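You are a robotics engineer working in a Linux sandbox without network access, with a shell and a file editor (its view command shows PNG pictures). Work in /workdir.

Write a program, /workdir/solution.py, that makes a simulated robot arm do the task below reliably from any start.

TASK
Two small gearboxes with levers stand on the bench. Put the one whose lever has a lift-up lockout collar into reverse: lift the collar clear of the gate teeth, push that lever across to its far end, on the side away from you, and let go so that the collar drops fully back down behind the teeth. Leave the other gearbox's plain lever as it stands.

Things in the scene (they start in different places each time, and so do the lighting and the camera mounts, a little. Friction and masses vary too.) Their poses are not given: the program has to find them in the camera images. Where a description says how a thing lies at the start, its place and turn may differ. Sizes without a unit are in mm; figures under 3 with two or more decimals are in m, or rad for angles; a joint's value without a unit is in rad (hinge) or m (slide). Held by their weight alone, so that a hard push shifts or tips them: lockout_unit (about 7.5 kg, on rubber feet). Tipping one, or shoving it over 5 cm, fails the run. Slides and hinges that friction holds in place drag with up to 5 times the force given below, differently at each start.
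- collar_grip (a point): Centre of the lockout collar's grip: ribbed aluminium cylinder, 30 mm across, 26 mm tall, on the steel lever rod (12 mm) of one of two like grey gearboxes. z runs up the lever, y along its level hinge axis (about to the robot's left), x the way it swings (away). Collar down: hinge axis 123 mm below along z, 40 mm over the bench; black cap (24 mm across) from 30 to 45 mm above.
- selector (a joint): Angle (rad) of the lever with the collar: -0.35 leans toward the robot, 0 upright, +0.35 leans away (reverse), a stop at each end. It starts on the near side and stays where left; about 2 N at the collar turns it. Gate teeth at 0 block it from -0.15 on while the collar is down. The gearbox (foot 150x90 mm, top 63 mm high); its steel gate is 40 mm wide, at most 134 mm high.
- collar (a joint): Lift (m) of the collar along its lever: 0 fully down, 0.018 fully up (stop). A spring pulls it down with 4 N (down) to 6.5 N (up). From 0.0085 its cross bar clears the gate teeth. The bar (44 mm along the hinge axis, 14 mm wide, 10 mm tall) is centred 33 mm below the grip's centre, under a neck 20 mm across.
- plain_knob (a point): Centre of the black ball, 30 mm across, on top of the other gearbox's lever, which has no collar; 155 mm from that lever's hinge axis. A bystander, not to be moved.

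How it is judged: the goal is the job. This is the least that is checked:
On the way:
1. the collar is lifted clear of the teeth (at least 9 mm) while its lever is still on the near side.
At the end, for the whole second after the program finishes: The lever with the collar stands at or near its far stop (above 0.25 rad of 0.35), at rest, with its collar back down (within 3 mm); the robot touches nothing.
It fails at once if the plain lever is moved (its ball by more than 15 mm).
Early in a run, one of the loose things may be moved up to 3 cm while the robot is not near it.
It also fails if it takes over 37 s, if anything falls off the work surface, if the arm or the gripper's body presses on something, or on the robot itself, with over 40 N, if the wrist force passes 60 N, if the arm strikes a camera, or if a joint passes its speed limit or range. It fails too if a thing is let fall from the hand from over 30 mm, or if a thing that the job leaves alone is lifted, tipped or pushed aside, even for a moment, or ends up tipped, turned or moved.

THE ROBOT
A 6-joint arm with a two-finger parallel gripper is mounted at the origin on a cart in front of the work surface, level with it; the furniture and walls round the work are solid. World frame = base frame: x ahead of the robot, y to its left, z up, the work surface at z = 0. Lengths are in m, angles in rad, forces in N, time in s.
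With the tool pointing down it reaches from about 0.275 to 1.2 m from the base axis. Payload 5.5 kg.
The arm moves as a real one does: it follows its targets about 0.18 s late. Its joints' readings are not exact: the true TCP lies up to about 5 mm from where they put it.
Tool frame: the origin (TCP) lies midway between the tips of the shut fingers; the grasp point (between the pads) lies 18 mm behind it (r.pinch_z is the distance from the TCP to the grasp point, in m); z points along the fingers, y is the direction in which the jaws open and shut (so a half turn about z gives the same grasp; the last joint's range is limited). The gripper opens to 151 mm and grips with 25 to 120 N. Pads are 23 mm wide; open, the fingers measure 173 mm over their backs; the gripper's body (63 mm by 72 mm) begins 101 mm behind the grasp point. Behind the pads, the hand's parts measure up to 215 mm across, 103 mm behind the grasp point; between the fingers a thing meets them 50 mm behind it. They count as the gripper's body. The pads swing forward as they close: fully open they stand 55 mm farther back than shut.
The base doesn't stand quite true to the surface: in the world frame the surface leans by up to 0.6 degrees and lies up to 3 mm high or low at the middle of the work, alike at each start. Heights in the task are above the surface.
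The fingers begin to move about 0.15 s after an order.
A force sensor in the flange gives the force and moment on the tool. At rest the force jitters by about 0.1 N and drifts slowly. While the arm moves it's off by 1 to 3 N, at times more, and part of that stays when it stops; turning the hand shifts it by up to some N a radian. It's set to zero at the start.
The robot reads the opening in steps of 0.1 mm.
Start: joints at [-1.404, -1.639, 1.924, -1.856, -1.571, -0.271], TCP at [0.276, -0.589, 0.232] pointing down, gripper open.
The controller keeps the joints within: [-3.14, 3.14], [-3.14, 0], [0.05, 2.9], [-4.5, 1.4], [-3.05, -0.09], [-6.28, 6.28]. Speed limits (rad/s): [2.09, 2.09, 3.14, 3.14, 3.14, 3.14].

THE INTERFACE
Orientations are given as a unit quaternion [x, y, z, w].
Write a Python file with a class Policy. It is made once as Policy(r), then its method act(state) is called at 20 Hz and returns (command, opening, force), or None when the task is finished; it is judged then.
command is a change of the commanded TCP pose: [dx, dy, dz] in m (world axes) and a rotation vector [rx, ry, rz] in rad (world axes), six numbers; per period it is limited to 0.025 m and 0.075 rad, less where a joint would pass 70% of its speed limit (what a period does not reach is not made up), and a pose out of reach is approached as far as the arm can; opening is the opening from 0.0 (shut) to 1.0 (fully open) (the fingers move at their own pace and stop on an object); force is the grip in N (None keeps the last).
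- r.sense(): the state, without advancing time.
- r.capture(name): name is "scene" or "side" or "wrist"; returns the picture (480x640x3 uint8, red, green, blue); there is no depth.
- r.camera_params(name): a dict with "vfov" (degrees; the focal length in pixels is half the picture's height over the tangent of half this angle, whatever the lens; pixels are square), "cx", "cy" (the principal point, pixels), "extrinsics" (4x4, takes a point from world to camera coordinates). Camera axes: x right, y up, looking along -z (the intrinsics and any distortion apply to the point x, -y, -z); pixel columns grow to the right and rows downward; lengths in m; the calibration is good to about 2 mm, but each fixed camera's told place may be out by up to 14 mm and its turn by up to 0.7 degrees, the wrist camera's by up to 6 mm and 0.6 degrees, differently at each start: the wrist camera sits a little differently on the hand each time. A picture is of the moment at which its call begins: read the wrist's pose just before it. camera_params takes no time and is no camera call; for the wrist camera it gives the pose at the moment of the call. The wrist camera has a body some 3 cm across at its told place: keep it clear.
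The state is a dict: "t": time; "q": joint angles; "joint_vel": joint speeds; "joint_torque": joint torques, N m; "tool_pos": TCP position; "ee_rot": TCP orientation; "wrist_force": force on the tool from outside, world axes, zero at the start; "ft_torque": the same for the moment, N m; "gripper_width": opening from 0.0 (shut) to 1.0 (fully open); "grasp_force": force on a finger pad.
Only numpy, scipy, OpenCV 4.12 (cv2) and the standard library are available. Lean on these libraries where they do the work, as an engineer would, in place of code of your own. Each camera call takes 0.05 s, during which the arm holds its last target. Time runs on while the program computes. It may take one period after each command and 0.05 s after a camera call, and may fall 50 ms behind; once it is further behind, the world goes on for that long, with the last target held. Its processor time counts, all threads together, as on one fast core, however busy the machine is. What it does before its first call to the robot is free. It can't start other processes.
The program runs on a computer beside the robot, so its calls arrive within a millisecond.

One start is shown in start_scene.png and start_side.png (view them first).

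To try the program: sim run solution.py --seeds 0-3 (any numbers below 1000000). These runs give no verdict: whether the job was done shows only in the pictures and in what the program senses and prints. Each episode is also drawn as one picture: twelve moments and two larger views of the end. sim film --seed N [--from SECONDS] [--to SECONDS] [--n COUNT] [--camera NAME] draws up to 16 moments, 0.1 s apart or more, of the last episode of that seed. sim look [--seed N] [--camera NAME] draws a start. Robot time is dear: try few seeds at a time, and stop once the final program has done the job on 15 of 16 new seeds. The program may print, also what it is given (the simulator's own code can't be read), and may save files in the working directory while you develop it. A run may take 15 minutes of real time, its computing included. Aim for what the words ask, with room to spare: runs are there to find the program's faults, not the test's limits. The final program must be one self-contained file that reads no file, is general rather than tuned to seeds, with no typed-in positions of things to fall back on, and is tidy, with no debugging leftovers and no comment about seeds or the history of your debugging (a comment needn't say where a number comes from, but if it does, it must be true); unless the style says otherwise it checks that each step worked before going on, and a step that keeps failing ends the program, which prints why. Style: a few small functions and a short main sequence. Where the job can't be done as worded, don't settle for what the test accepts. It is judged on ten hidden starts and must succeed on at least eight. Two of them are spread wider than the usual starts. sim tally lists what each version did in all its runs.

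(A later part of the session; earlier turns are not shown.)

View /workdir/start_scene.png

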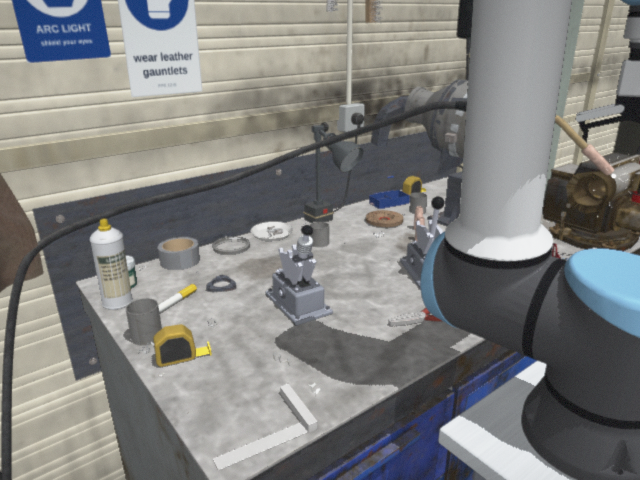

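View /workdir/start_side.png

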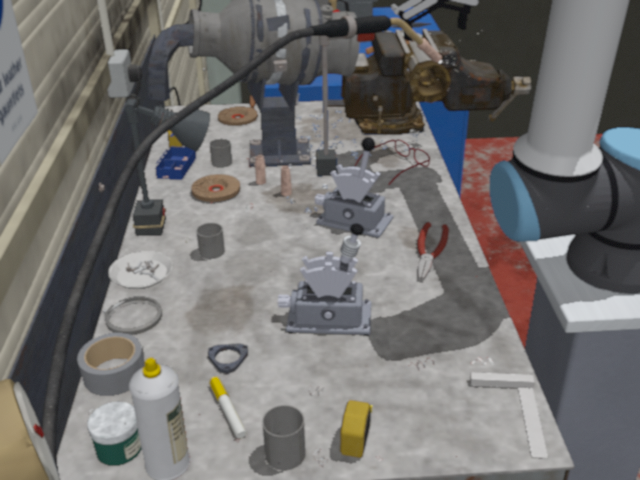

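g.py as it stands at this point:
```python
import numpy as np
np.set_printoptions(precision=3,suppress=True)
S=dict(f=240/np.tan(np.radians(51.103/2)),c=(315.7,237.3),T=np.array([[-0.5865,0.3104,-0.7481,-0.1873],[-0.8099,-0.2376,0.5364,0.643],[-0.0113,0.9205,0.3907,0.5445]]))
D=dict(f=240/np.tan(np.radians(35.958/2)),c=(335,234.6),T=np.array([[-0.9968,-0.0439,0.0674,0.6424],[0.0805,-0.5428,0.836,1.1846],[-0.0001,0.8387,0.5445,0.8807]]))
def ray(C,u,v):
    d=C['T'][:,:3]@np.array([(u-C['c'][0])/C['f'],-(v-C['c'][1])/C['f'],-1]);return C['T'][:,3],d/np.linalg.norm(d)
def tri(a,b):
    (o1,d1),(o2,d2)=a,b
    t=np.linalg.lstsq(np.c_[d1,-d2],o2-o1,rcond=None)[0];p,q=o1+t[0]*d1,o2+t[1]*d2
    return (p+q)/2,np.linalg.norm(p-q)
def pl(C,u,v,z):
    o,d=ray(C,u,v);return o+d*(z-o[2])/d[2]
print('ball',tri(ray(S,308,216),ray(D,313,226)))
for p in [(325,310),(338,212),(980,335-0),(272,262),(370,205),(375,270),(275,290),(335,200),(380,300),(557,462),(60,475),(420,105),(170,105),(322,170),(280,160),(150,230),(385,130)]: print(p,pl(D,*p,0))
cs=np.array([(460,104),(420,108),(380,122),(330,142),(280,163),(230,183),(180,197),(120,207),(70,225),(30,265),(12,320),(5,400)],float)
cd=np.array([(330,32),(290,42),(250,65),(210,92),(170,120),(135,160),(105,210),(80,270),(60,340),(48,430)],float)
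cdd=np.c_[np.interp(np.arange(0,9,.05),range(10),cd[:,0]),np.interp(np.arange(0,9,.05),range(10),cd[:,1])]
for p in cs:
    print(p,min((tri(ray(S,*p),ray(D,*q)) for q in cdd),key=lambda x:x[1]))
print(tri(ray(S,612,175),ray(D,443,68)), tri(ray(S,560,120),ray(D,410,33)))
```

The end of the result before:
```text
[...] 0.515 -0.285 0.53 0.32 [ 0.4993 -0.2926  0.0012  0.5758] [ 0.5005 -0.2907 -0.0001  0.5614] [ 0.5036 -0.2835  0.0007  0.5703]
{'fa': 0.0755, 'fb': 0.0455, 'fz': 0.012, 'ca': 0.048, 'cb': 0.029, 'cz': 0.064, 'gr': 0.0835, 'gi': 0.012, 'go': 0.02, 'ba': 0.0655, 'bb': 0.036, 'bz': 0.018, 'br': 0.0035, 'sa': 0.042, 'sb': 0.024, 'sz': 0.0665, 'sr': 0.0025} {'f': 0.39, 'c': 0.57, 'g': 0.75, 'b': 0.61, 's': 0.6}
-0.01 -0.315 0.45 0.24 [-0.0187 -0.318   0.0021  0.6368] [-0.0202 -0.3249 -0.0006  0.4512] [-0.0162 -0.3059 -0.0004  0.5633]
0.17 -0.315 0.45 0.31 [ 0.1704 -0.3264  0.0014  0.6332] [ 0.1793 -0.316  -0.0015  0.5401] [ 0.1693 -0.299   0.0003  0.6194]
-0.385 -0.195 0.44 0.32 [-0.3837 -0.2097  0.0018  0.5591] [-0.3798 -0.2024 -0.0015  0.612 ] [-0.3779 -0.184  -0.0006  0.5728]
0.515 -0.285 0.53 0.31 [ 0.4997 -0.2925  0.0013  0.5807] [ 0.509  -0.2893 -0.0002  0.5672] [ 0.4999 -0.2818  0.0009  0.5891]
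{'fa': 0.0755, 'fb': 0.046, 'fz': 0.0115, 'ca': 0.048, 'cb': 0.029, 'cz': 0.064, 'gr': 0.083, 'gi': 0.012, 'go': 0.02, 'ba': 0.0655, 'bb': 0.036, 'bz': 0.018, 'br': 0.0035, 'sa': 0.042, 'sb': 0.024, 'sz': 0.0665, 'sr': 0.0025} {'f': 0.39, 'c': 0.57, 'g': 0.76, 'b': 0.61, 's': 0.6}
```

```bash
cd /workdir; cat > solution.py <<'E'
"""Put the gearbox with the lockout collar into reverse.

The wrist camera finds the lever with the small cap and the heading of its box.
The hand then grips the collar from above, lifts it, swings it about the hinge
to the far stop, sets it down and lets go, yielding to sideways forces throughout.
"""
import cv2
import numpy as np
from scipy import ndimage, optimize
from scipy.spatial.transform import Rotation

DT = 0.05
FULL_OPENING = 0.151

# The lever; radii are measured along it from the hinge axis.
HINGE_Z = 0.040
GRIP_RADIUS = 0.130     # a little above the collar's centre, so that the palm clears the cap
CAP_RADIUS = 0.1605
KNOB_Z = 0.191          # both knobs stay within a few mm of this height
COLLAR_WIDTH = 0.030
CAP_SIZE = (0.018, 0.025)   # blur makes the 24 mm cap and the 30 mm ball read 1-4 mm small
FAR_STOP = 0.35
LIFT = 0.0145           # between clearing the teeth and the collar's upper stop

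SURVEY = [(0.52, y, 0.48) for y in (-0.25, -0.08, 0.09)]    # together they show the bench's middle
INSPECT_Z = 0.29
JAW_GAP = 0.060
GRIP_FORCE = 50


class StepFailed(Exception):
    pass


def require(condition, why):
    if not condition:
        raise StepFailed(why)


# ---------------------------------------------------------------- vision

class View:
    """A wrist picture whose log brightness can be read at world points."""

    def __init__(self, robot):
        cam = robot.camera_params("wrist")
        image = robot.capture("wrist")
        f = image.shape[0] / 2 / np.tan(np.radians(cam["vfov"] / 2))
        lens = np.array([[f, 0, -cam["cx"]], [0, -f, -cam["cy"]], [0, 0, -1]])
        self.projection = lens @ np.asarray(cam["extrinsics"])[:3]
        self.brightness = np.log(image.max(axis=2).astype(np.float32) + 25)

    def at(self, points):
        h = points @ self.projection[:, :3].T + self.projection[:, 3]
        pixels = (h[..., :2] / h[..., 2:]).astype(np.float32)
        return cv2.remap(self.brightness, pixels, None, cv2.INTER_LINEAR, borderMode=cv2.BORDER_REPLICATE)


def dark_spots(views, centre, reach, count):
    """The strongest knob-sized dark spots that the views share at knob height."""
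    steps = np.arange(-reach, reach, 0.002)
    grid = np.dstack(np.broadcast_arrays(centre[0] + steps, centre[1] + steps[:, None], KNOB_Z))
    small, large = (cv2.getStructuringElement(cv2.MORPH_ELLIPSE, (n, n)) for n in (7, 21))
    dark = [cv2.erode(cv2.morphologyEx(v.at(grid), cv2.MORPH_BLACKHAT, large), small) for v in views]
    score = cv2.blur(np.mean(dark, axis=0), (5, 5))
    peaks = (score == ndimage.maximum_filter(score, 15)) & (score > 0.1)
    return grid[peaks][np.argsort(-score[peaks])[:count]]


def cap_centre(view, guess):
    """Centre of the dark round outline near guess, or None if it is not the size and shape of the cap."""
    phi = np.linspace(0, 2 * np.pi, 48, endpoint=False)
    radii = np.arange(0.006, 0.022, 0.00025)
    rays = np.c_[np.cos(phi), np.sin(phi), 0 * phi]
    ellipse = np.c_[rays[:, :2], np.cos(2 * phi), np.sin(2 * phi), np.ones_like(phi)]
    centre = np.array(guess)
    for _ in range(3):
        slope = ndimage.gaussian_filter1d(view.at(centre + rays[:, None] * radii[:, None]), 2, order=1)
        edge_mm = 1000 * radii[slope.argmax(axis=1)]
        fit = optimize.least_squares(lambda p: ellipse @ p - edge_mm, [0, 0, 0, 0, np.median(edge_mm)],
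                                     jac=lambda p: ellipse.copy(), loss="cauchy", f_scale=0.5, max_nfev=15)
        centre[:2] += np.clip(fit.x[:2], -5, 5) / 1000
    width = 2 * (fit.x[4] - np.hypot(*fit.x[2:4])) / 1000
    on_outline = np.mean((abs(fit.fun) < 1) & (slope.max(axis=1) > 0.02))
    return centre if on_outline > 0.7 and CAP_SIZE[0] < width < CAP_SIZE[1] else None


def find_cap(views, centre, reach):
    """The darkest spot within reach of centre that looks like the cap in most views."""
    for spot in dark_spots(views, centre, reach, 6):
        seen = [c for c in (cap_centre(v, spot) for v in views) if c is not None]
        if 2 * len(seen) > len(views):
            return np.mean(seen, axis=0)
    raise StepFailed("the cap of the lockout lever was not seen")


def gearbox_edges():
    """Point pairs (brighter, darker) across the box's edges, in a frame on the bench under the hinge."""
    edges = []
    for a, b, z in ((0.075, 0.0455, 0.012), (0.048, 0.029, 0.064)):     # foot, cover plate
        for s in (-1, 1):
            edges += [((a * u, s * b, z), (0, s, 0)) for u in np.linspace(-0.9, 0.9, 12)]
            edges += [((s * a, b * u, z), (s, 0, 0)) for u in np.linspace(-0.8, 0.8, 6)]
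    for y, s in ((-0.020, 1), (-0.012, -1), (0.012, 1), (0.020, -1)):   # the gate's two rails
        edges += [((0.084 * np.sin(t), y, HINGE_Z + 0.084 * np.cos(t)), (0, s, 0)) for t in np.linspace(0.1, 0.42, 8)]
    around = [np.array([np.cos(t), np.sin(t), 0]) for t in np.arange(6) * np.pi / 3]
    for a, b, z, r, s in ((0.0655, 0.036, 0.018, 0.0035, 1), (0.042, 0.024, 0.066, 0.0025, -1)):    # bolts, screws
        edges += [((i * a, j * b, z) + r * u, s * u) for i in (-1, 1) for j in (-1, 1) for u in around]
    points, normals = np.array(edges).transpose(1, 0, 2)
    return points + 0.0015 * normals, points - 0.0015 * normals


EDGES = gearbox_edges()


def box_match(view, cap, heading, angle, sideways=0.0):
    """How well (-1 to 1) the view shows the box under the cap, for each heading and lever angle."""
    heading, angle = np.reshape(heading, (-1, 1)), np.reshape(angle, (-1, 1))
    shades = []
    for x, y, z in (points.T for points in EDGES):
        flat = cap[0] + 1j * cap[1] + (x - CAP_RADIUS * np.sin(angle) + 1j * (y + sideways)) * np.exp(1j * heading)
        shades.append(view.at(np.dstack(np.broadcast_arrays(flat.real, flat.imag, z))))
    return np.tanh((shades[0] - shades[1]) / 0.2).mean(axis=1)


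def fit_box(views, caps):
    """Heading of the box and angle of its lever: a search over all views, refined in each."""
    heading, angle = np.mgrid[-1.2:1.2:0.02, -0.38:-0.12:0.015].reshape(2, -1)
    best = np.argmax(sum(box_match(v, c, heading, angle) for v, c in zip(views, caps)))
    simplex = [heading[best], angle[best], 0] + np.vstack([np.zeros(3), np.diag([0.02, 0.012, 0.002])])
    fits = [optimize.minimize(lambda p: -box_match(v, c, *p)[0], simplex[0], method="Nelder-Mead",
                              options=dict(initial_simplex=simplex, xatol=5e-4, fatol=1e-3))
            for v, c in zip(views, caps)]
    require(np.median([-f.fun for f in fits]) > 0.3, "no gearbox was seen under the cap")
    return np.median([f.x[:2] for f in fits], axis=0)


# ---------------------------------------------------------------- motion

def hand_down(yaw):
    """Tool pointing down, its camera on the side given by yaw."""
    return Rotation.from_euler("xz", [np.pi, yaw])


class Lever:
    """Hand poses on the lever, by coordinates (travel along the arc, sideways, radius), all in m."""

    def __init__(self, cap, heading, angle, pinch_z):
        self.heading, self.start, self.pinch_z = heading, angle, pinch_z
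        self.hinge = cap - self.frame(angle).apply([0, 0, CAP_RADIUS])
        self.hinge[2] = HINGE_Z

    def frame(self, angle):
        return Rotation.from_euler("yz", [angle, self.heading])

    def pose(self, at):
        frame = self.frame(at[0] / GRIP_RADIUS)
        return self.hinge + frame.apply([0, at[1], at[2] - self.pinch_z]), frame * hand_down(np.pi)

    def coordinates(self, tcp):
        x, y, z = self.frame(0).inv().apply(tcp - self.hinge)
        return np.array([np.arctan2(x, z) * GRIP_RADIUS, y, np.hypot(x, z) + self.pinch_z])


ARC, SIDE, RADIAL = range(3)


class Policy:
    def __init__(self, r):
        self.robot = r
        self.state = r.sense()
        self.pos, self.rot = self.state["tool_pos"], Rotation.from_quat(self.state["ee_rot"])
        self.gap = FULL_OPENING
        self.lever = self.at = self.force_zero = None
        self.steps = self.main()

    def act(self, state):
        self.state = state
        try:
            command = next(self.steps, None)
        except StepFailed as why:
            print("Stopped:", why)
            return None
        return None if command is None else (command, self.gap / FULL_OPENING, GRIP_FORCE)

    def command(self, pos, rot):
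        change = np.r_[pos - self.pos, (rot * self.rot.inv()).as_rotvec()]
        self.pos, self.rot = pos, rot
        return change

    def wait(self, seconds):
        for _ in range(round(seconds / DT)):
            yield np.zeros(6)

    def move(self, pos, rot, speed=0.4, settle=0.3):
        """Straight move in free space, with speed ramps."""
        pos0, rot0 = self.pos, self.rot
        shift, turn = pos - pos0, (rot * rot0.inv()).as_rotvec()
        n = int(max(np.linalg.norm(shift) / speed, np.linalg.norm(turn) / 1.4, 0.25) / DT) + 5
        rate = np.minimum(np.minimum(np.arange(1, n + 1), np.arange(n, 0, -1)), 5)
        for s in np.cumsum(rate) / rate.sum():
            yield self.command(pos0 + s * shift, Rotation.from_rotvec(s * turn) * rot0)
        yield from self.wait(settle)

    def reached(self):
        return self.lever.coordinates(self.state["tool_pos"])

    def force(self):
        """Force on the hand along the lever coordinates."""
        return self.lever.frame(self.at[ARC] / GRIP_RADIUS).inv().apply(self.state["wrist_force"] - self.force_zero)

    def step(self, velocity, allowed):
        """One period along the lever coordinates, giving way to whatever force exceeds allowed."""
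        force = self.force()
        excess = force - np.clip(force, -np.asarray(allowed), allowed)
        self.at = self.at + DT * (velocity + np.clip(0.0003 * excess, -0.008, 0.008))
        return self.command(*self.lever.pose(self.at))

    def relax(self, seconds, allowed):
        for _ in range(round(seconds / DT)):
            yield self.step(np.zeros(3), allowed)

    def slide(self, axis, distance, speed, limit, allowed):
        """Move along one coordinate; stop and return True if it resists with more than limit."""
        direction = np.sign(distance) * np.eye(3)[axis]
        n = int(abs(distance) / speed / DT) + 1
        for _ in range(n):
            if -self.force() @ direction > limit:
                self.at[axis] = self.reached()[axis]
                return True
            yield self.step(direction * abs(distance) / (n * DT), np.where(direction, np.inf, allowed))
        return False

    # ------------------------------------------------------------ the job's steps

    def survey(self):
        views = []
        for pos in SURVEY:
            yield from self.move(np.array(pos), hand_down(0), settle=0.2)
            views.append(View(self.robot))
        return find_cap(views, SURVEY[1], 0.32)

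    def inspect(self, cap):
        """Look at the lever from three sides; the camera's mounting error turns with the hand and cancels."""
        views, caps, yaws = [], [], np.array([np.pi / 2, 0, -np.pi / 2])
        for yaw in yaws:
            yield from self.move(np.r_[cap[:2], INSPECT_Z], hand_down(yaw))
            views.append(View(self.robot))
            caps.append(find_cap(views[-1:], cap, 0.06))
        seen = np.array(caps) @ [1, 1j, 0]
        model = np.c_[np.ones(3), np.exp(1j * yaws)]
        centre, mount = np.linalg.lstsq(model, seen, rcond=None)[0]
        require(abs(model @ [centre, mount] - seen).max() < 0.002 and abs(mount) < 0.014,
                "the three views disagree about the cap")
        return Lever(np.array([centre.real, centre.imag, KNOB_Z]), *fit_box(views, caps), self.robot.pinch_z)

    def grip_collar(self):
        self.gap = JAW_GAP
        standoff = 0.075
        self.at = np.array([self.lever.start * GRIP_RADIUS, 0, GRIP_RADIUS + standoff])
        yield from self.move(*self.lever.pose(self.at), speed=0.2, settle=0.4)
        self.force_zero = self.state["wrist_force"]
        blocked = yield from self.slide(RADIAL, -standoff, 0.06, 8, np.inf)
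        require(not blocked, "the hand met something on its way to the collar")
        self.gap = COLLAR_WIDTH + 0.010
        yield from self.wait(0.5)
        self.force_zero = self.state["wrist_force"]
        while self.gap > COLLAR_WIDTH - 0.004:
            self.gap -= 0.012 * DT
            yield self.step(np.zeros(3), [3, 1, 3])
        self.gap = 0.0
        yield from self.relax(0.5, [3, 1, 3])
        self.check_grip()

    def check_grip(self):
        width = self.state["gripper_width"] * FULL_OPENING
        require(abs(width - COLLAR_WIDTH) < 0.004 and self.state["grasp_force"] > 10,
                f"the fingers do not hold the collar (opening {1000 * width:.1f} mm)")

    def lift_collar(self):
        down = self.reached()[RADIAL]
        yield from self.slide(RADIAL, LIFT, 0.02, 16, 3)
        yield from self.relax(0.3, [3, 3, 12])
        require(self.reached()[RADIAL] - down > 0.011, "the collar did not lift")

    def swing(self):
        """Carry the raised collar over the teeth and feel for the far stop."""
        allowed = [np.inf, 3, 12]
        blocked = yield from self.slide(ARC, (FAR_STOP - 0.06) * GRIP_RADIUS - self.at[ARC], 0.04, 20, allowed)
        require(not blocked, "the lever was blocked on its way")
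        yield from self.slide(ARC, 0.001, 0.006, 20, allowed)
        drag = -self.force()[ARC]
        at_stop = yield from self.slide(ARC, 0.016, 0.006, drag + 4, allowed)
        require(at_stop, "the far stop was not felt")
        yield from self.relax(0.3, [3, 3, 12])
        self.check_grip()

    def seat_collar(self):
        raised = self.reached()[RADIAL]
        yield from self.slide(RADIAL, -0.009, 0.02, 4, 3)
        seated = yield from self.slide(RADIAL, -0.012, 0.006, 2, 3)
        require(seated and raised - self.reached()[RADIAL] > 0.008, "the collar did not go back down")

    def let_go(self):
        self.gap = JAW_GAP
        yield from self.relax(0.6, 3)
        self.at[RADIAL] = GRIP_RADIUS + 0.10
        yield from self.move(*self.lever.pose(self.at), speed=0.15)

    def main(self):
        yield from self.move(np.r_[self.pos[:2] * 0.92, SURVEY[0][2]], self.rot, settle=0)
        cap = yield from self.survey()
        self.lever = yield from self.inspect(cap)
        yield from self.grip_collar()
        yield from self.lift_collar()
        yield from self.swing()
        yield from self.seat_collar()
        yield from self.let_go()
        print("Done: the lever is in reverse with its collar down.")
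E
cat > wrap.py <<'E'

import pickle
np.set_printoptions(precision=4,suppress=True,linewidth=200)
_P=Policy
class _R:
    def __init__(s,r): s.r=r; s.pinch_z=r.pinch_z; s.D=[]
    def sense(s): return s.r.sense()
    def camera_params(s,n): s.c=s.r.camera_params(n); return s.c
    def capture(s,n):
        i=s.r.capture(n); s.D.append(dict(cam=s.c,img=i)); return i
class Policy(_P):
    def __init__(s,r):
        super().__init__(_R(r)); s.L=[]; s.ph=None; s.key='%05d'%(r.camera_params('side')['extrinsics'][0][3]*1e5); print('key',s.key)
    def act(s,st):
        c=super().act(st)
        g=s.steps;n=[]
        while g is not None and hasattr(g,'gi_code'): n.append(g.gi_code.co_name); g=g.gi_yieldfrom
        ph=next((x for x in n[::-1] if x not in('move','wait','slide','relax','retry')),'')
        row=None
        if s.force_zero is not None and s.lever is not None:
            row=np.r_[st['t'],s.at*1000,s.reached()*1000,s.force(),st['gripper_width']*151,st['grasp_force']]; s.L.append((ph,row))
        if ph!=s.ph or c is None:
            print(round(st['t'],2),ph,'' if row is None else np.round(row[4:],1))
            if ph=='grip_collar': print('   lever',s.lever.hinge,round(s.lever.heading,3),round(s.lever.start,3))
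            s.ph=ph
        if c is None:
            if s.L:
                F=np.array([r[7:10] for p,r in s.L]);print('F range',F.min(0).round(1),F.max(0).round(1))
            s.robot.camera_params('wrist');s.robot.capture('wrist');s.robot.camera_params('side');s.robot.capture('side')
            pickle.dump(dict(L=s.L,D=s.robot.D),open(f'd/r{s.key}.pk','wb'))
        return c
E
cat solution.py wrap.py > dev.py; sim run dev.py --seeds 5-6
```

```text
seed 5: ran (24.68 s, 0.08 s of it while the program computed)
  peaks (forces smoothed over 0.04 s; joint_speed as a share of its limit): {'wrist_N': 12.44, 'joint_speed': 0.61}
  printed:
    key 55184
    0.0 main 
    0.85 survey 
    4.05 inspect 
    9.15 grip_collar 
       lever [ 0.5274 -0.262   0.04  ] -0.383 -0.197
    14.83 lift_collar [-25.6   0.  130.6  -0.8  -0.1   2.3  27.1  50.1]
    15.88 swing [-25.8   0.  144.7   2.7  -1.3  -6.3  27.1  50.8]
    19.73 seat_collar [ 46.6   1.2 144.3   2.9   3.3  -6.3  26.9  50.8]
    21.48 let_go [ 46.8   1.1 129.2   0.7   3.8   3.   27.1  51.9]
    Done: the lever is in reverse with its collar down.
    23.28 main [ 47.3   0.9 229.6   3.6  -0.1  -0.5  60.    0. ]
    F range [-7.2 -2.4 -7.7] [4.6 5.2 9.1]
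seed 6: ran (24.51 s, 0.06 s of it while the program computed)
  peaks (forces smoothed over 0.04 s; joint_speed as a share of its limit): {'wrist_N': 10.93, 'joint_speed': 0.45}
  printed:
    key 55245
    0.0 main 
    0.85 survey 
    4.05 inspect 
    9.15 grip_collar 
       lever [0.4873 0.0896 0.04  ] 0.165 -0.315
    14.41 lift_collar [-41.   -0.  130.5  -0.7  -0.2   0.8  27.3  50. ]
    15.46 swing [-41.1  -0.  144.7   2.6  -2.   -6.7  27.3  50.7]
    19.41 seat_collar [ 44.9   1.  144.3   0.5   3.3  -8.6  27.2  50.8]
    21.31 let_go [ 45.    0.9 128.5  -2.1   3.6   2.6  27.3  52.1]
    Done: the lever is in reverse with its collar down.
    23.11 main [ 45.1   0.7 229.6  -0.5   0.   -3.   60.    0. ]
    F range [-10.5  -2.4  -9.7] [3.1 5.3 8.9]
seed 5 drawn, picture: /workdir/pics/film_9_5.png
seed 6 drawn, picture: /workdir/pics/film_9_6.png
2 run
```

View /workdir/pics/film_9_5.png

```bash
cd /workdir; python3 -c "
import pickle,numpy as np
np.set_printoptions(precision=1,suppress=True,linewidth=200)
for p,r in pickle.load(open('d/r55245.pk','rb'))['L'][20::2]: print(p[:5],r)
"; sim film --seed 6 --from 13 --to 23 --n 12 --camera side
```

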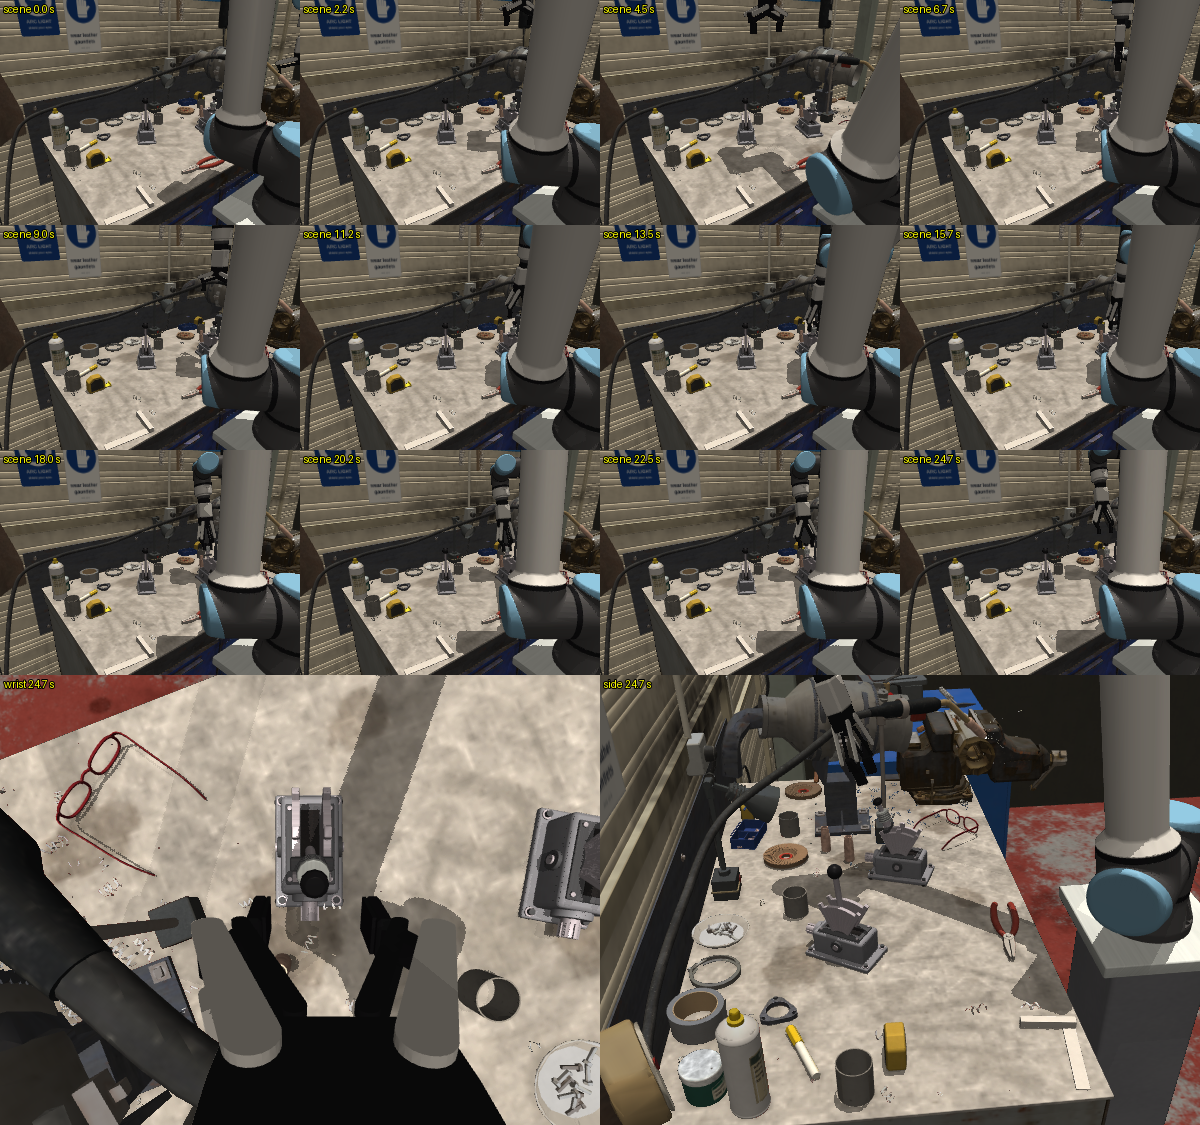

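```text
grip_ [ 11.9 -41.    0.  144.4 -40.9  -0.  157.2   0.5  -0.1  -0.1  60.    0. ]
grip_ [ 12.  -41.    0.  138.7 -40.9  -0.  151.4  -0.1  -0.1   0.3  60.    0. ]
grip_ [ 12.1 -41.    0.  132.9 -40.9  -0.  145.6  -0.    0.1  -0.2  60.    0. ]
grip_ [ 12.2 -41.    0.  130.  -40.9  -0.  139.8   0.3   0.2   0.4  60.    0. ]
grip_ [ 12.3 -41.    0.  130.  -41.   -0.  134.3   0.5   0.3  -0.3  60.    0. ]
grip_ [ 12.4 -41.    0.  130.  -41.2   0.1 131.3   0.2   0.2  -0.3  53.7   0. ]
grip_ [ 12.5 -41.    0.  130.  -41.1   0.  130.3   0.6   0.3  -0.2  40.3   0. ]
grip_ [ 12.6 -41.    0.  130.  -41.    0.  130.1   0.4  -0.2   0.1  40.    0. ]
grip_ [ 12.7 -41.    0.  130.  -41.    0.  130.    0.    0.    0.   40.    0. ]
grip_ [ 12.8 -41.    0.  130.  -41.    0.  130.   -0.1   0.2  -0.2  40.    0. ]
grip_ [ 12.9 -41.    0.  130.  -41.    0.  130.   -0.3   0.   -0.3  39.4   0. ]
grip_ [ 13.  -41.    0.  130.  -41.   -0.  130.   -0.3   0.1  -0.2  38.2   0. ]
grip_ [ 13.1 -41.    0.  130.  -41.   -0.  130.   -0.1  -0.1   0.1  37.    0. ]
grip_ [ 13.2 -41.    0.  130.  -41.    0.  130.    0.1  -0.2  -0.1  35.8   0. ]
grip_ [ 13.3 -41.    0.  130.  -41.    0.  130.   -0.1  -0.2   0.2  34.6   0. ]
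grip_ [ 13.4 -41.    0.  130.  -41.    0.  130.   -0.2  -0.2   0.   33.4   0. ]
grip_ [ 13.5 -41.    0.  130.  -41.    0.  130.    0.1  -0.1  -0.3  32.2   0. ]
grip_ [ 13.6 -41.    0.  130.  -41.   -0.  130.    0.   -0.   -0.1  31.    0. ]
grip_ [ 13.7 -41.    0.  130.  -41.   -0.  130.   -0.8  -0.1   0.5  29.9   3. ]
grip_ [ 13.8 -41.    0.  130.  -40.9  -0.  130.1  -2.    0.3   3.6  29.1  16.2]
grip_ [ 13.9 -41.    0.  130.1 -40.8  -0.1 130.2  -3.3   0.5   6.9  28.3  30.9]
grip_ [ 14.  -41.    0.  130.3 -40.7  -0.1 130.3  -4.3   0.8   8.9  27.6  46. ]
grip_ [ 14.1 -41.1   0.  130.4 -40.8  -0.1 130.4  -4.    0.8   7.9  27.4  49.4]
grip_ [ 14.2 -41.1   0.  130.5 -40.8  -0.1 130.4  -2.3   0.4   4.7  27.4  49.7]
grip_ [ 14.3 -41.1   0.  130.5 -40.9  -0.1 130.5  -1.4   0.1   2.1  27.3  49.9]
lift_ [ 14.4 -41.1   0.  131.5 -41.   -0.  130.5  -0.7  -0.2   0.8  27.3  50. ]
lift_ [ 14.5 -41.1   0.  133.4 -41.   -0.  130.6   0.6  -0.5  -2.1  27.3  50.3]
lift_ [ 14.6 -41.1   0.  135.3 -41.1   0.  131.4   1.9  -1.3  -4.6  27.3  50.5]
lift_ [ 14.7 -41.1   0.  137.3 -41.1   0.  133.    2.3  -1.5  -5.   27.3  50.6]
lift_ [ 14.8 -41.1   0.  139.2 -41.1   0.  134.8   2.1  -1.5  -5.4  27.3  50.6]
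lift_ [ 14.9 -41.1   0.  141.1 -41.1   0.  136.7   1.8  -1.1  -5.8  27.3  50.6]
lift_ [ 15.  -41.1   0.  143.1 -41.1  -0.  138.7   2.1  -1.6  -6.3  27.3  50.6]
lift_ [ 15.1 -41.1   0.  145.  -41.2  -0.  140.6   2.1  -1.2  -6.3  27.3  50.7]
lift_ [ 15.2 -41.1   0.  145.  -41.2  -0.  142.5   2.4  -2.1  -6.8  27.3  50.7]
lift_ [ 15.3 -41.1   0.  145.  -41.1  -0.  144.    2.2  -2.3  -6.6  27.3  50.7]
lift_ [ 15.4 -41.1   0.  145.  -41.1  -0.  144.6   2.8  -1.7  -6.7  27.3  50.7]
swing [ 15.5 -37.1   0.  145.  -41.1  -0.  144.8   3.1  -2.1  -7.1  27.3  50.7]
swing [ 15.6 -33.2   0.  145.  -40.8   0.  144.6  -4.7  -2.4  -7.   27.3  50.7]
swing [ 15.7 -29.2   0.  145.  -38.5   0.1 144.4  -3.7  -1.9  -7.   27.2  50.7]
swing [ 15.8 -25.3   0.  145.  -34.9   0.1 144.5  -3.5  -2.4  -7.1  27.2  50.7]
swing [ 15.9 -21.4   0.  145.  -31.    0.1 144.5  -3.3  -1.3  -7.6  27.2  50.7]
swing [ 16.  -17.4   0.  145.  -27.1   0.1 144.4  -3.6  -1.3  -6.9  27.2  50.7]
swing [ 16.1 -13.5   0.  145.  -23.2   0.2 144.4  -3.7  -0.3  -6.5  27.2  50.7]
swing [ 16.2  -9.6   0.  145.  -19.2   0.2 144.3  -3.6  -0.6  -7.1  27.2  50.7]
swing [ 16.3  -5.6   0.  145.  -15.3   0.2 144.3  -4.   -0.   -8.   27.2  50.7]
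swing [ 16.4  -1.7   0.  145.  -11.3   0.2 144.3  -3.3   0.8  -8.1  27.2  50.7]
swing [ 16.5   2.3   0.  145.   -7.4   0.3 144.3  -3.6   1.5  -7.9  27.2  50.7]
swing [ 16.6   6.2   0.  145.   -3.4   0.3 144.2  -3.6   0.5  -8.7  27.2  50.7]
swing [ 16.7  10.1   0.  145.    0.5   0.3 144.2  -3.1   1.2  -7.8  27.2  50.7]
swing [ 16.8  14.1   0.  145.    4.5   0.4 144.2  -3.5   2.6  -8.8  27.2  50.7]
swing [ 16.9  18.    0.  145.    8.4   0.4 144.2  -3.    3.2  -7.9  27.2  50.7]
swing [ 17.   21.9   0.  145.   12.4   0.4 144.2  -3.9   2.1  -8.8  27.2  50.8]
swing [ 17.1  25.9   0.  145.   16.3   0.5 144.2  -3.5   3.8  -7.8  27.2  50.8]
swing [ 17.2  29.8   0.1 145.   20.3   0.5 144.1  -4.2   4.1  -8.7  27.2  50.8]
swing [ 17.3  33.8   0.1 145.   24.2   0.5 144.1  -3.4   4.6  -8.6  27.2  50.8]
swing [ 17.4  37.7   0.2 145.   28.2   0.6 144.1  -2.8   5.3  -9.4  27.2  50.8]
swing [ 17.5  38.2   0.2 145.   32.1   0.6 144.1  -2.7   4.9  -8.9  27.2  50.8]
swing [ 17.6  38.7   0.3 145.   35.5   0.7 144.1  -2.7   4.7  -9.1  27.2  50.8]
swing [ 17.7  39.3   0.3 145.   37.    0.7 144.1  -3.    4.7  -8.9  27.2  50.8]
swing [ 17.8  39.9   0.4 145.   37.8   0.8 144.1  -3.7   4.1  -9.2  27.2  50.8]
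swing [ 17.9  40.5   0.4 145.   38.4   0.8 144.1  -4.    4.   -8.9  27.2  50.8]
swing [ 18.   41.1   0.4 145.   39.    0.8 144.1  -3.8   3.8  -9.1  27.2  50.8]
swing [ 18.1  41.7   0.4 145.   39.6   0.8 144.1  -3.7   3.4  -9.4  27.2  50.8]
swing [ 18.2  42.3   0.4 145.   40.2   0.9 144.1  -3.6   3.6  -9.   27.2  50.8]
swing [ 18.3  42.8   0.5 145.   40.8   0.9 144.1  -3.9   3.7  -8.6  27.2  50.8]
swing [ 18.4  43.4   0.5 145.   41.4   0.9 144.1  -3.9   3.7  -8.9  27.2  50.8]
swing [ 18.5  44.    0.5 145.   42.    0.9 144.1  -3.8   3.7  -9.   27.2  50.8]
swing [ 18.6  44.6   0.5 145.   42.6   0.9 144.2  -3.6   3.7  -8.9  27.2  50.8]
swing [ 18.7  45.2   0.5 145.   43.2   0.9 144.2  -3.2   3.2  -8.6  27.2  50.8]
swing [ 18.8  45.8   0.5 145.   43.8   0.9 144.1  -3.7   3.2  -9.2  27.2  50.8]
swing [ 18.9  46.4   0.5 145.   44.4   1.  144.1  -3.5   3.4  -9.3  27.2  50.8]
swing [ 19.   47.    0.6 145.   45.    1.  144.2  -4.3   4.   -9.4  27.2  50.8]
swing [ 19.1  45.3   0.6 145.   45.4   1.  144.1  -8.2   3.   -8.4  27.2  50.8]
swing [ 19.2  45.1   0.6 145.   45.5   1.  143.8  -8.9   3.3  -8.9  27.2  50.8]
swing [ 19.3  45.1   0.6 145.   45.1   1.  144.   -2.4   3.4  -9.1  27.2  50.8]
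seat_ [ 19.4  45.1   0.6 144.   44.9   1.  144.3   0.5   3.3  -8.6  27.2  50.8]
seat_ [ 19.5  45.1   0.6 142.   44.9   1.  144.4   1.3   3.6  -8.5  27.2  50.8]
seat_ [ 19.6  45.1   0.6 140.   44.9   1.  143.5   1.8   2.8  -8.1  27.2  50.8]
seat_ [ 19.7  45.1   0.6 138.   44.9   0.9 141.8   1.7   3.   -7.9  27.2  50.8]
seat_ [ 19.8  45.1   0.6 136.   44.9   0.9 139.9   1.5   2.9  -7.8  27.2  50.8]
seat_ [ 19.9  45.1   0.6 135.4  44.9   0.9 138.    1.9   3.5  -7.4  27.2  50.8]
seat_ [ 20.   45.1   0.6 134.8  44.9   0.9 136.3   1.4   3.   -7.1  27.2  50.8]
seat_ [ 20.1  45.1   0.6 134.2  44.9   0.9 135.3   1.5   3.5  -7.3  27.2  50.8]
seat_ [ 20.2  45.1   0.7 133.7  44.9   0.9 134.6   1.1   3.2  -6.6  27.2  50.8]
seat_ [ 20.3  45.1   0.7 133.1  44.9   1.  134.    0.9   3.   -7.   27.2  50.8]
seat_ [ 20.4  45.1   0.7 132.5  44.9   1.  133.4   1.1   3.   -7.   27.2  50.9]
seat_ [ 20.5  45.1   0.7 131.9  44.9   1.  132.8   0.7   3.2  -6.8  27.2  50.9]
seat_ [ 20.6  45.1   0.7 131.3  44.9   1.  132.2   0.2   2.9  -6.7  27.2  50.9]
seat_ [ 20.7  45.1   0.7 130.7  44.9   1.  131.6   0.9   2.9  -6.6  27.2  50.9]
seat_ [ 20.8  45.1   0.7 130.2  44.9   1.  131.1   0.8   3.   -6.2  27.2  50.9]
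seat_ [ 20.9  45.1   0.7 129.6  44.9   1.  130.5   0.5   3.   -6.6  27.2  50.9]
seat_ [ 21.   45.1   0.7 129.   44.9   1.  129.9   0.4   2.6  -6.5  27.2  50.9]
seat_ [ 21.1  45.1   0.7 128.4  44.9   1.  129.3   0.8   2.6  -6.3  27.2  50.9]
seat_ [ 21.2  45.1   0.7 127.8  44.9   1.  128.7   0.7   2.9  -6.   27.2  51. ]
let_g [ 21.3  45.1   0.7 128.5  45.    0.9 128.5  -2.1   3.6   2.6  27.3  52.1]
let_g [ 21.4  45.    0.7 128.6  45.1   0.9 128.4  -4.2   3.8   5.3  27.3  52.5]
let_g [ 21.5  45.    0.7 128.6  44.9   0.9 128.3   0.1  -0.3  -2.6  33.6   0. ]
let_g [ 21.6  45.    0.7 128.6  45.    0.8 128.5  -0.4  -0.1  -2.5  49.5   0. ]
let_g [ 21.7  45.    0.7 128.6  45.    0.7 128.6  -0.2   0.3  -2.5  59.9   0. ]
let_g [ 21.8  45.    0.7 128.6  45.    0.7 128.6  -0.5  -0.   -2.8  60.    0. ]
let_g [ 21.9  45.    0.7 230.   45.    0.7 128.6  -0.4   0.1  -2.6  60.    0. ]
let_g [ 22.   45.    0.7 230.   45.    0.8 128.7  -0.3   0.2  -2.9  60.    0. ]
let_g [ 22.1  45.    0.7 230.   44.9   0.8 130.8  -0.6   0.5  -4.4  60.    0. ]
let_g [ 22.2  45.    0.7 230.   44.8   0.8 137.3  -0.4   0.6  -3.8  60.    0. ]
let_g [ 22.3  45.    0.7 230.   45.    0.8 148.6  -1.3   0.8  -4.1  60.    0. ]
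let_g [ 22.4  45.    0.7 230.   45.1   0.7 162.1  -0.1   0.1  -4.1  60.    0. ]
let_g [ 22.5  45.    0.7 230.   45.1   0.7 176.4  -0.5   0.3  -3.3  60.    0. ]
let_g [ 22.6  45.    0.7 230.   45.1   0.7 190.8  -0.1   0.3  -3.   60.    0. ]
let_g [ 22.7  45.    0.7 230.   45.1   0.7 205.2  -0.5   1.   -3.3  60.    0. ]
let_g [ 22.8  45.    0.7 230.   45.2   0.7 217.6   0.    0.4  -2.5  60.    0. ]
let_g [ 22.9  45.    0.7 230.   45.2   0.7 225.5  -0.2   0.4  -2.3  60.    0. ]
let_g [ 23.   45.    0.7 230.   45.1   0.7 228.7  -0.4   0.6  -2.9  60.    0. ]
main [ 23.1  45.    0.7 230.   45.1   0.7 229.6  -0.5   0.   -3.   60.    0. ]
picture: /workdir/pics/part_0_6.png
```

View /workdir/pics/part_0_6.png

```bash
cd /workdir; cat > g2.py <<'E'
import pickle,numpy as np
exec(open('g.py').read().split("print('ball'")[0])
A=pickle.load(open('d/a0.pk','rb'))
def mk(c): return dict(f=240/np.tan(np.radians(c['vfov']/2)),c=(c['cx'],c['cy']),T=np.linalg.inv(c['extrinsics'])[:3])
D,S=mk(A[3]['cam']),mk(A[4]['cam'])
cs=(np.array([(1685,166),(1640,159),(1600,160),(1560,170),(1520,186),(1470,205),(1400,232),(1300,270)],float)-[960,0])/1.5
cd=np.array([(590,45),(490,54),(450,65),(410,92),(370,122),(320,162),(270,197),(225,240),(185,310),(150,390)],float)/1.5
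cdd=np.c_[np.interp(np.arange(0,9,.02),range(10),cd[:,0]),np.interp(np.arange(0,9,.02),range(10),cd[:,1])]
for p in cs: print(p,min((tri(ray(S,*p),ray(D,*q)) for q in cdd),key=lambda x:x[1]))
E
python3 g2.py
python3 -c "
import pickle,cv2,numpy as np
o=[]
for k in ('55184','55245'):
  D=pickle.load(open(f'd/r{k}.pk','rb'))['D'];o.append(np.hstack([D[-2]['img'],D[-1]['img']]))
cv2.imwrite('m0.png',cv2.resize(np.vstack(o),None,fx=1.5,fy=1.5)[...,::-1])"
```

View /workdir/m0.png

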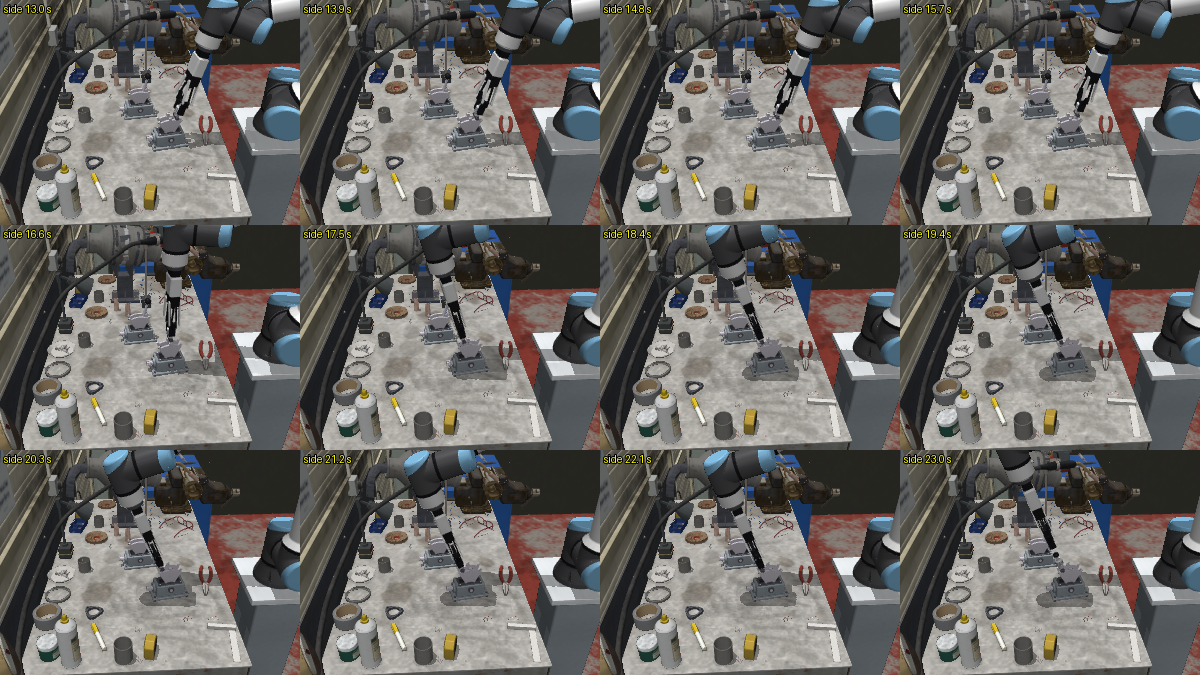

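```text
[483.333 110.667] (array([ 0.516, -0.405,  0.35 ]), np.float64(0.00014669519334166792))
[453.333 106.   ] (array([ 0.58 , -0.374,  0.356]), np.float64(0.00018405137698157027))
[426.667 106.667] (array([ 0.636, -0.343,  0.351]), np.float64(4.297030284178928e-05))
[400.    113.333] (array([ 0.688, -0.305,  0.332]), np.float64(0.00017889755460403286))
[373.333 124.   ] (array([ 0.749, -0.273,  0.3  ]), np.float64(0.00015713873028947367))
[340.    136.667] (array([ 0.827, -0.225,  0.26 ]), np.float64(0.0004830973114309648))
[293.333 154.667] (array([ 0.938, -0.147,  0.201]), np.float64(0.00022887160644633985))
[226.667 180.   ] (array([0.992, 0.038, 0.149]), np.float64(0.00016961455746479802))
```

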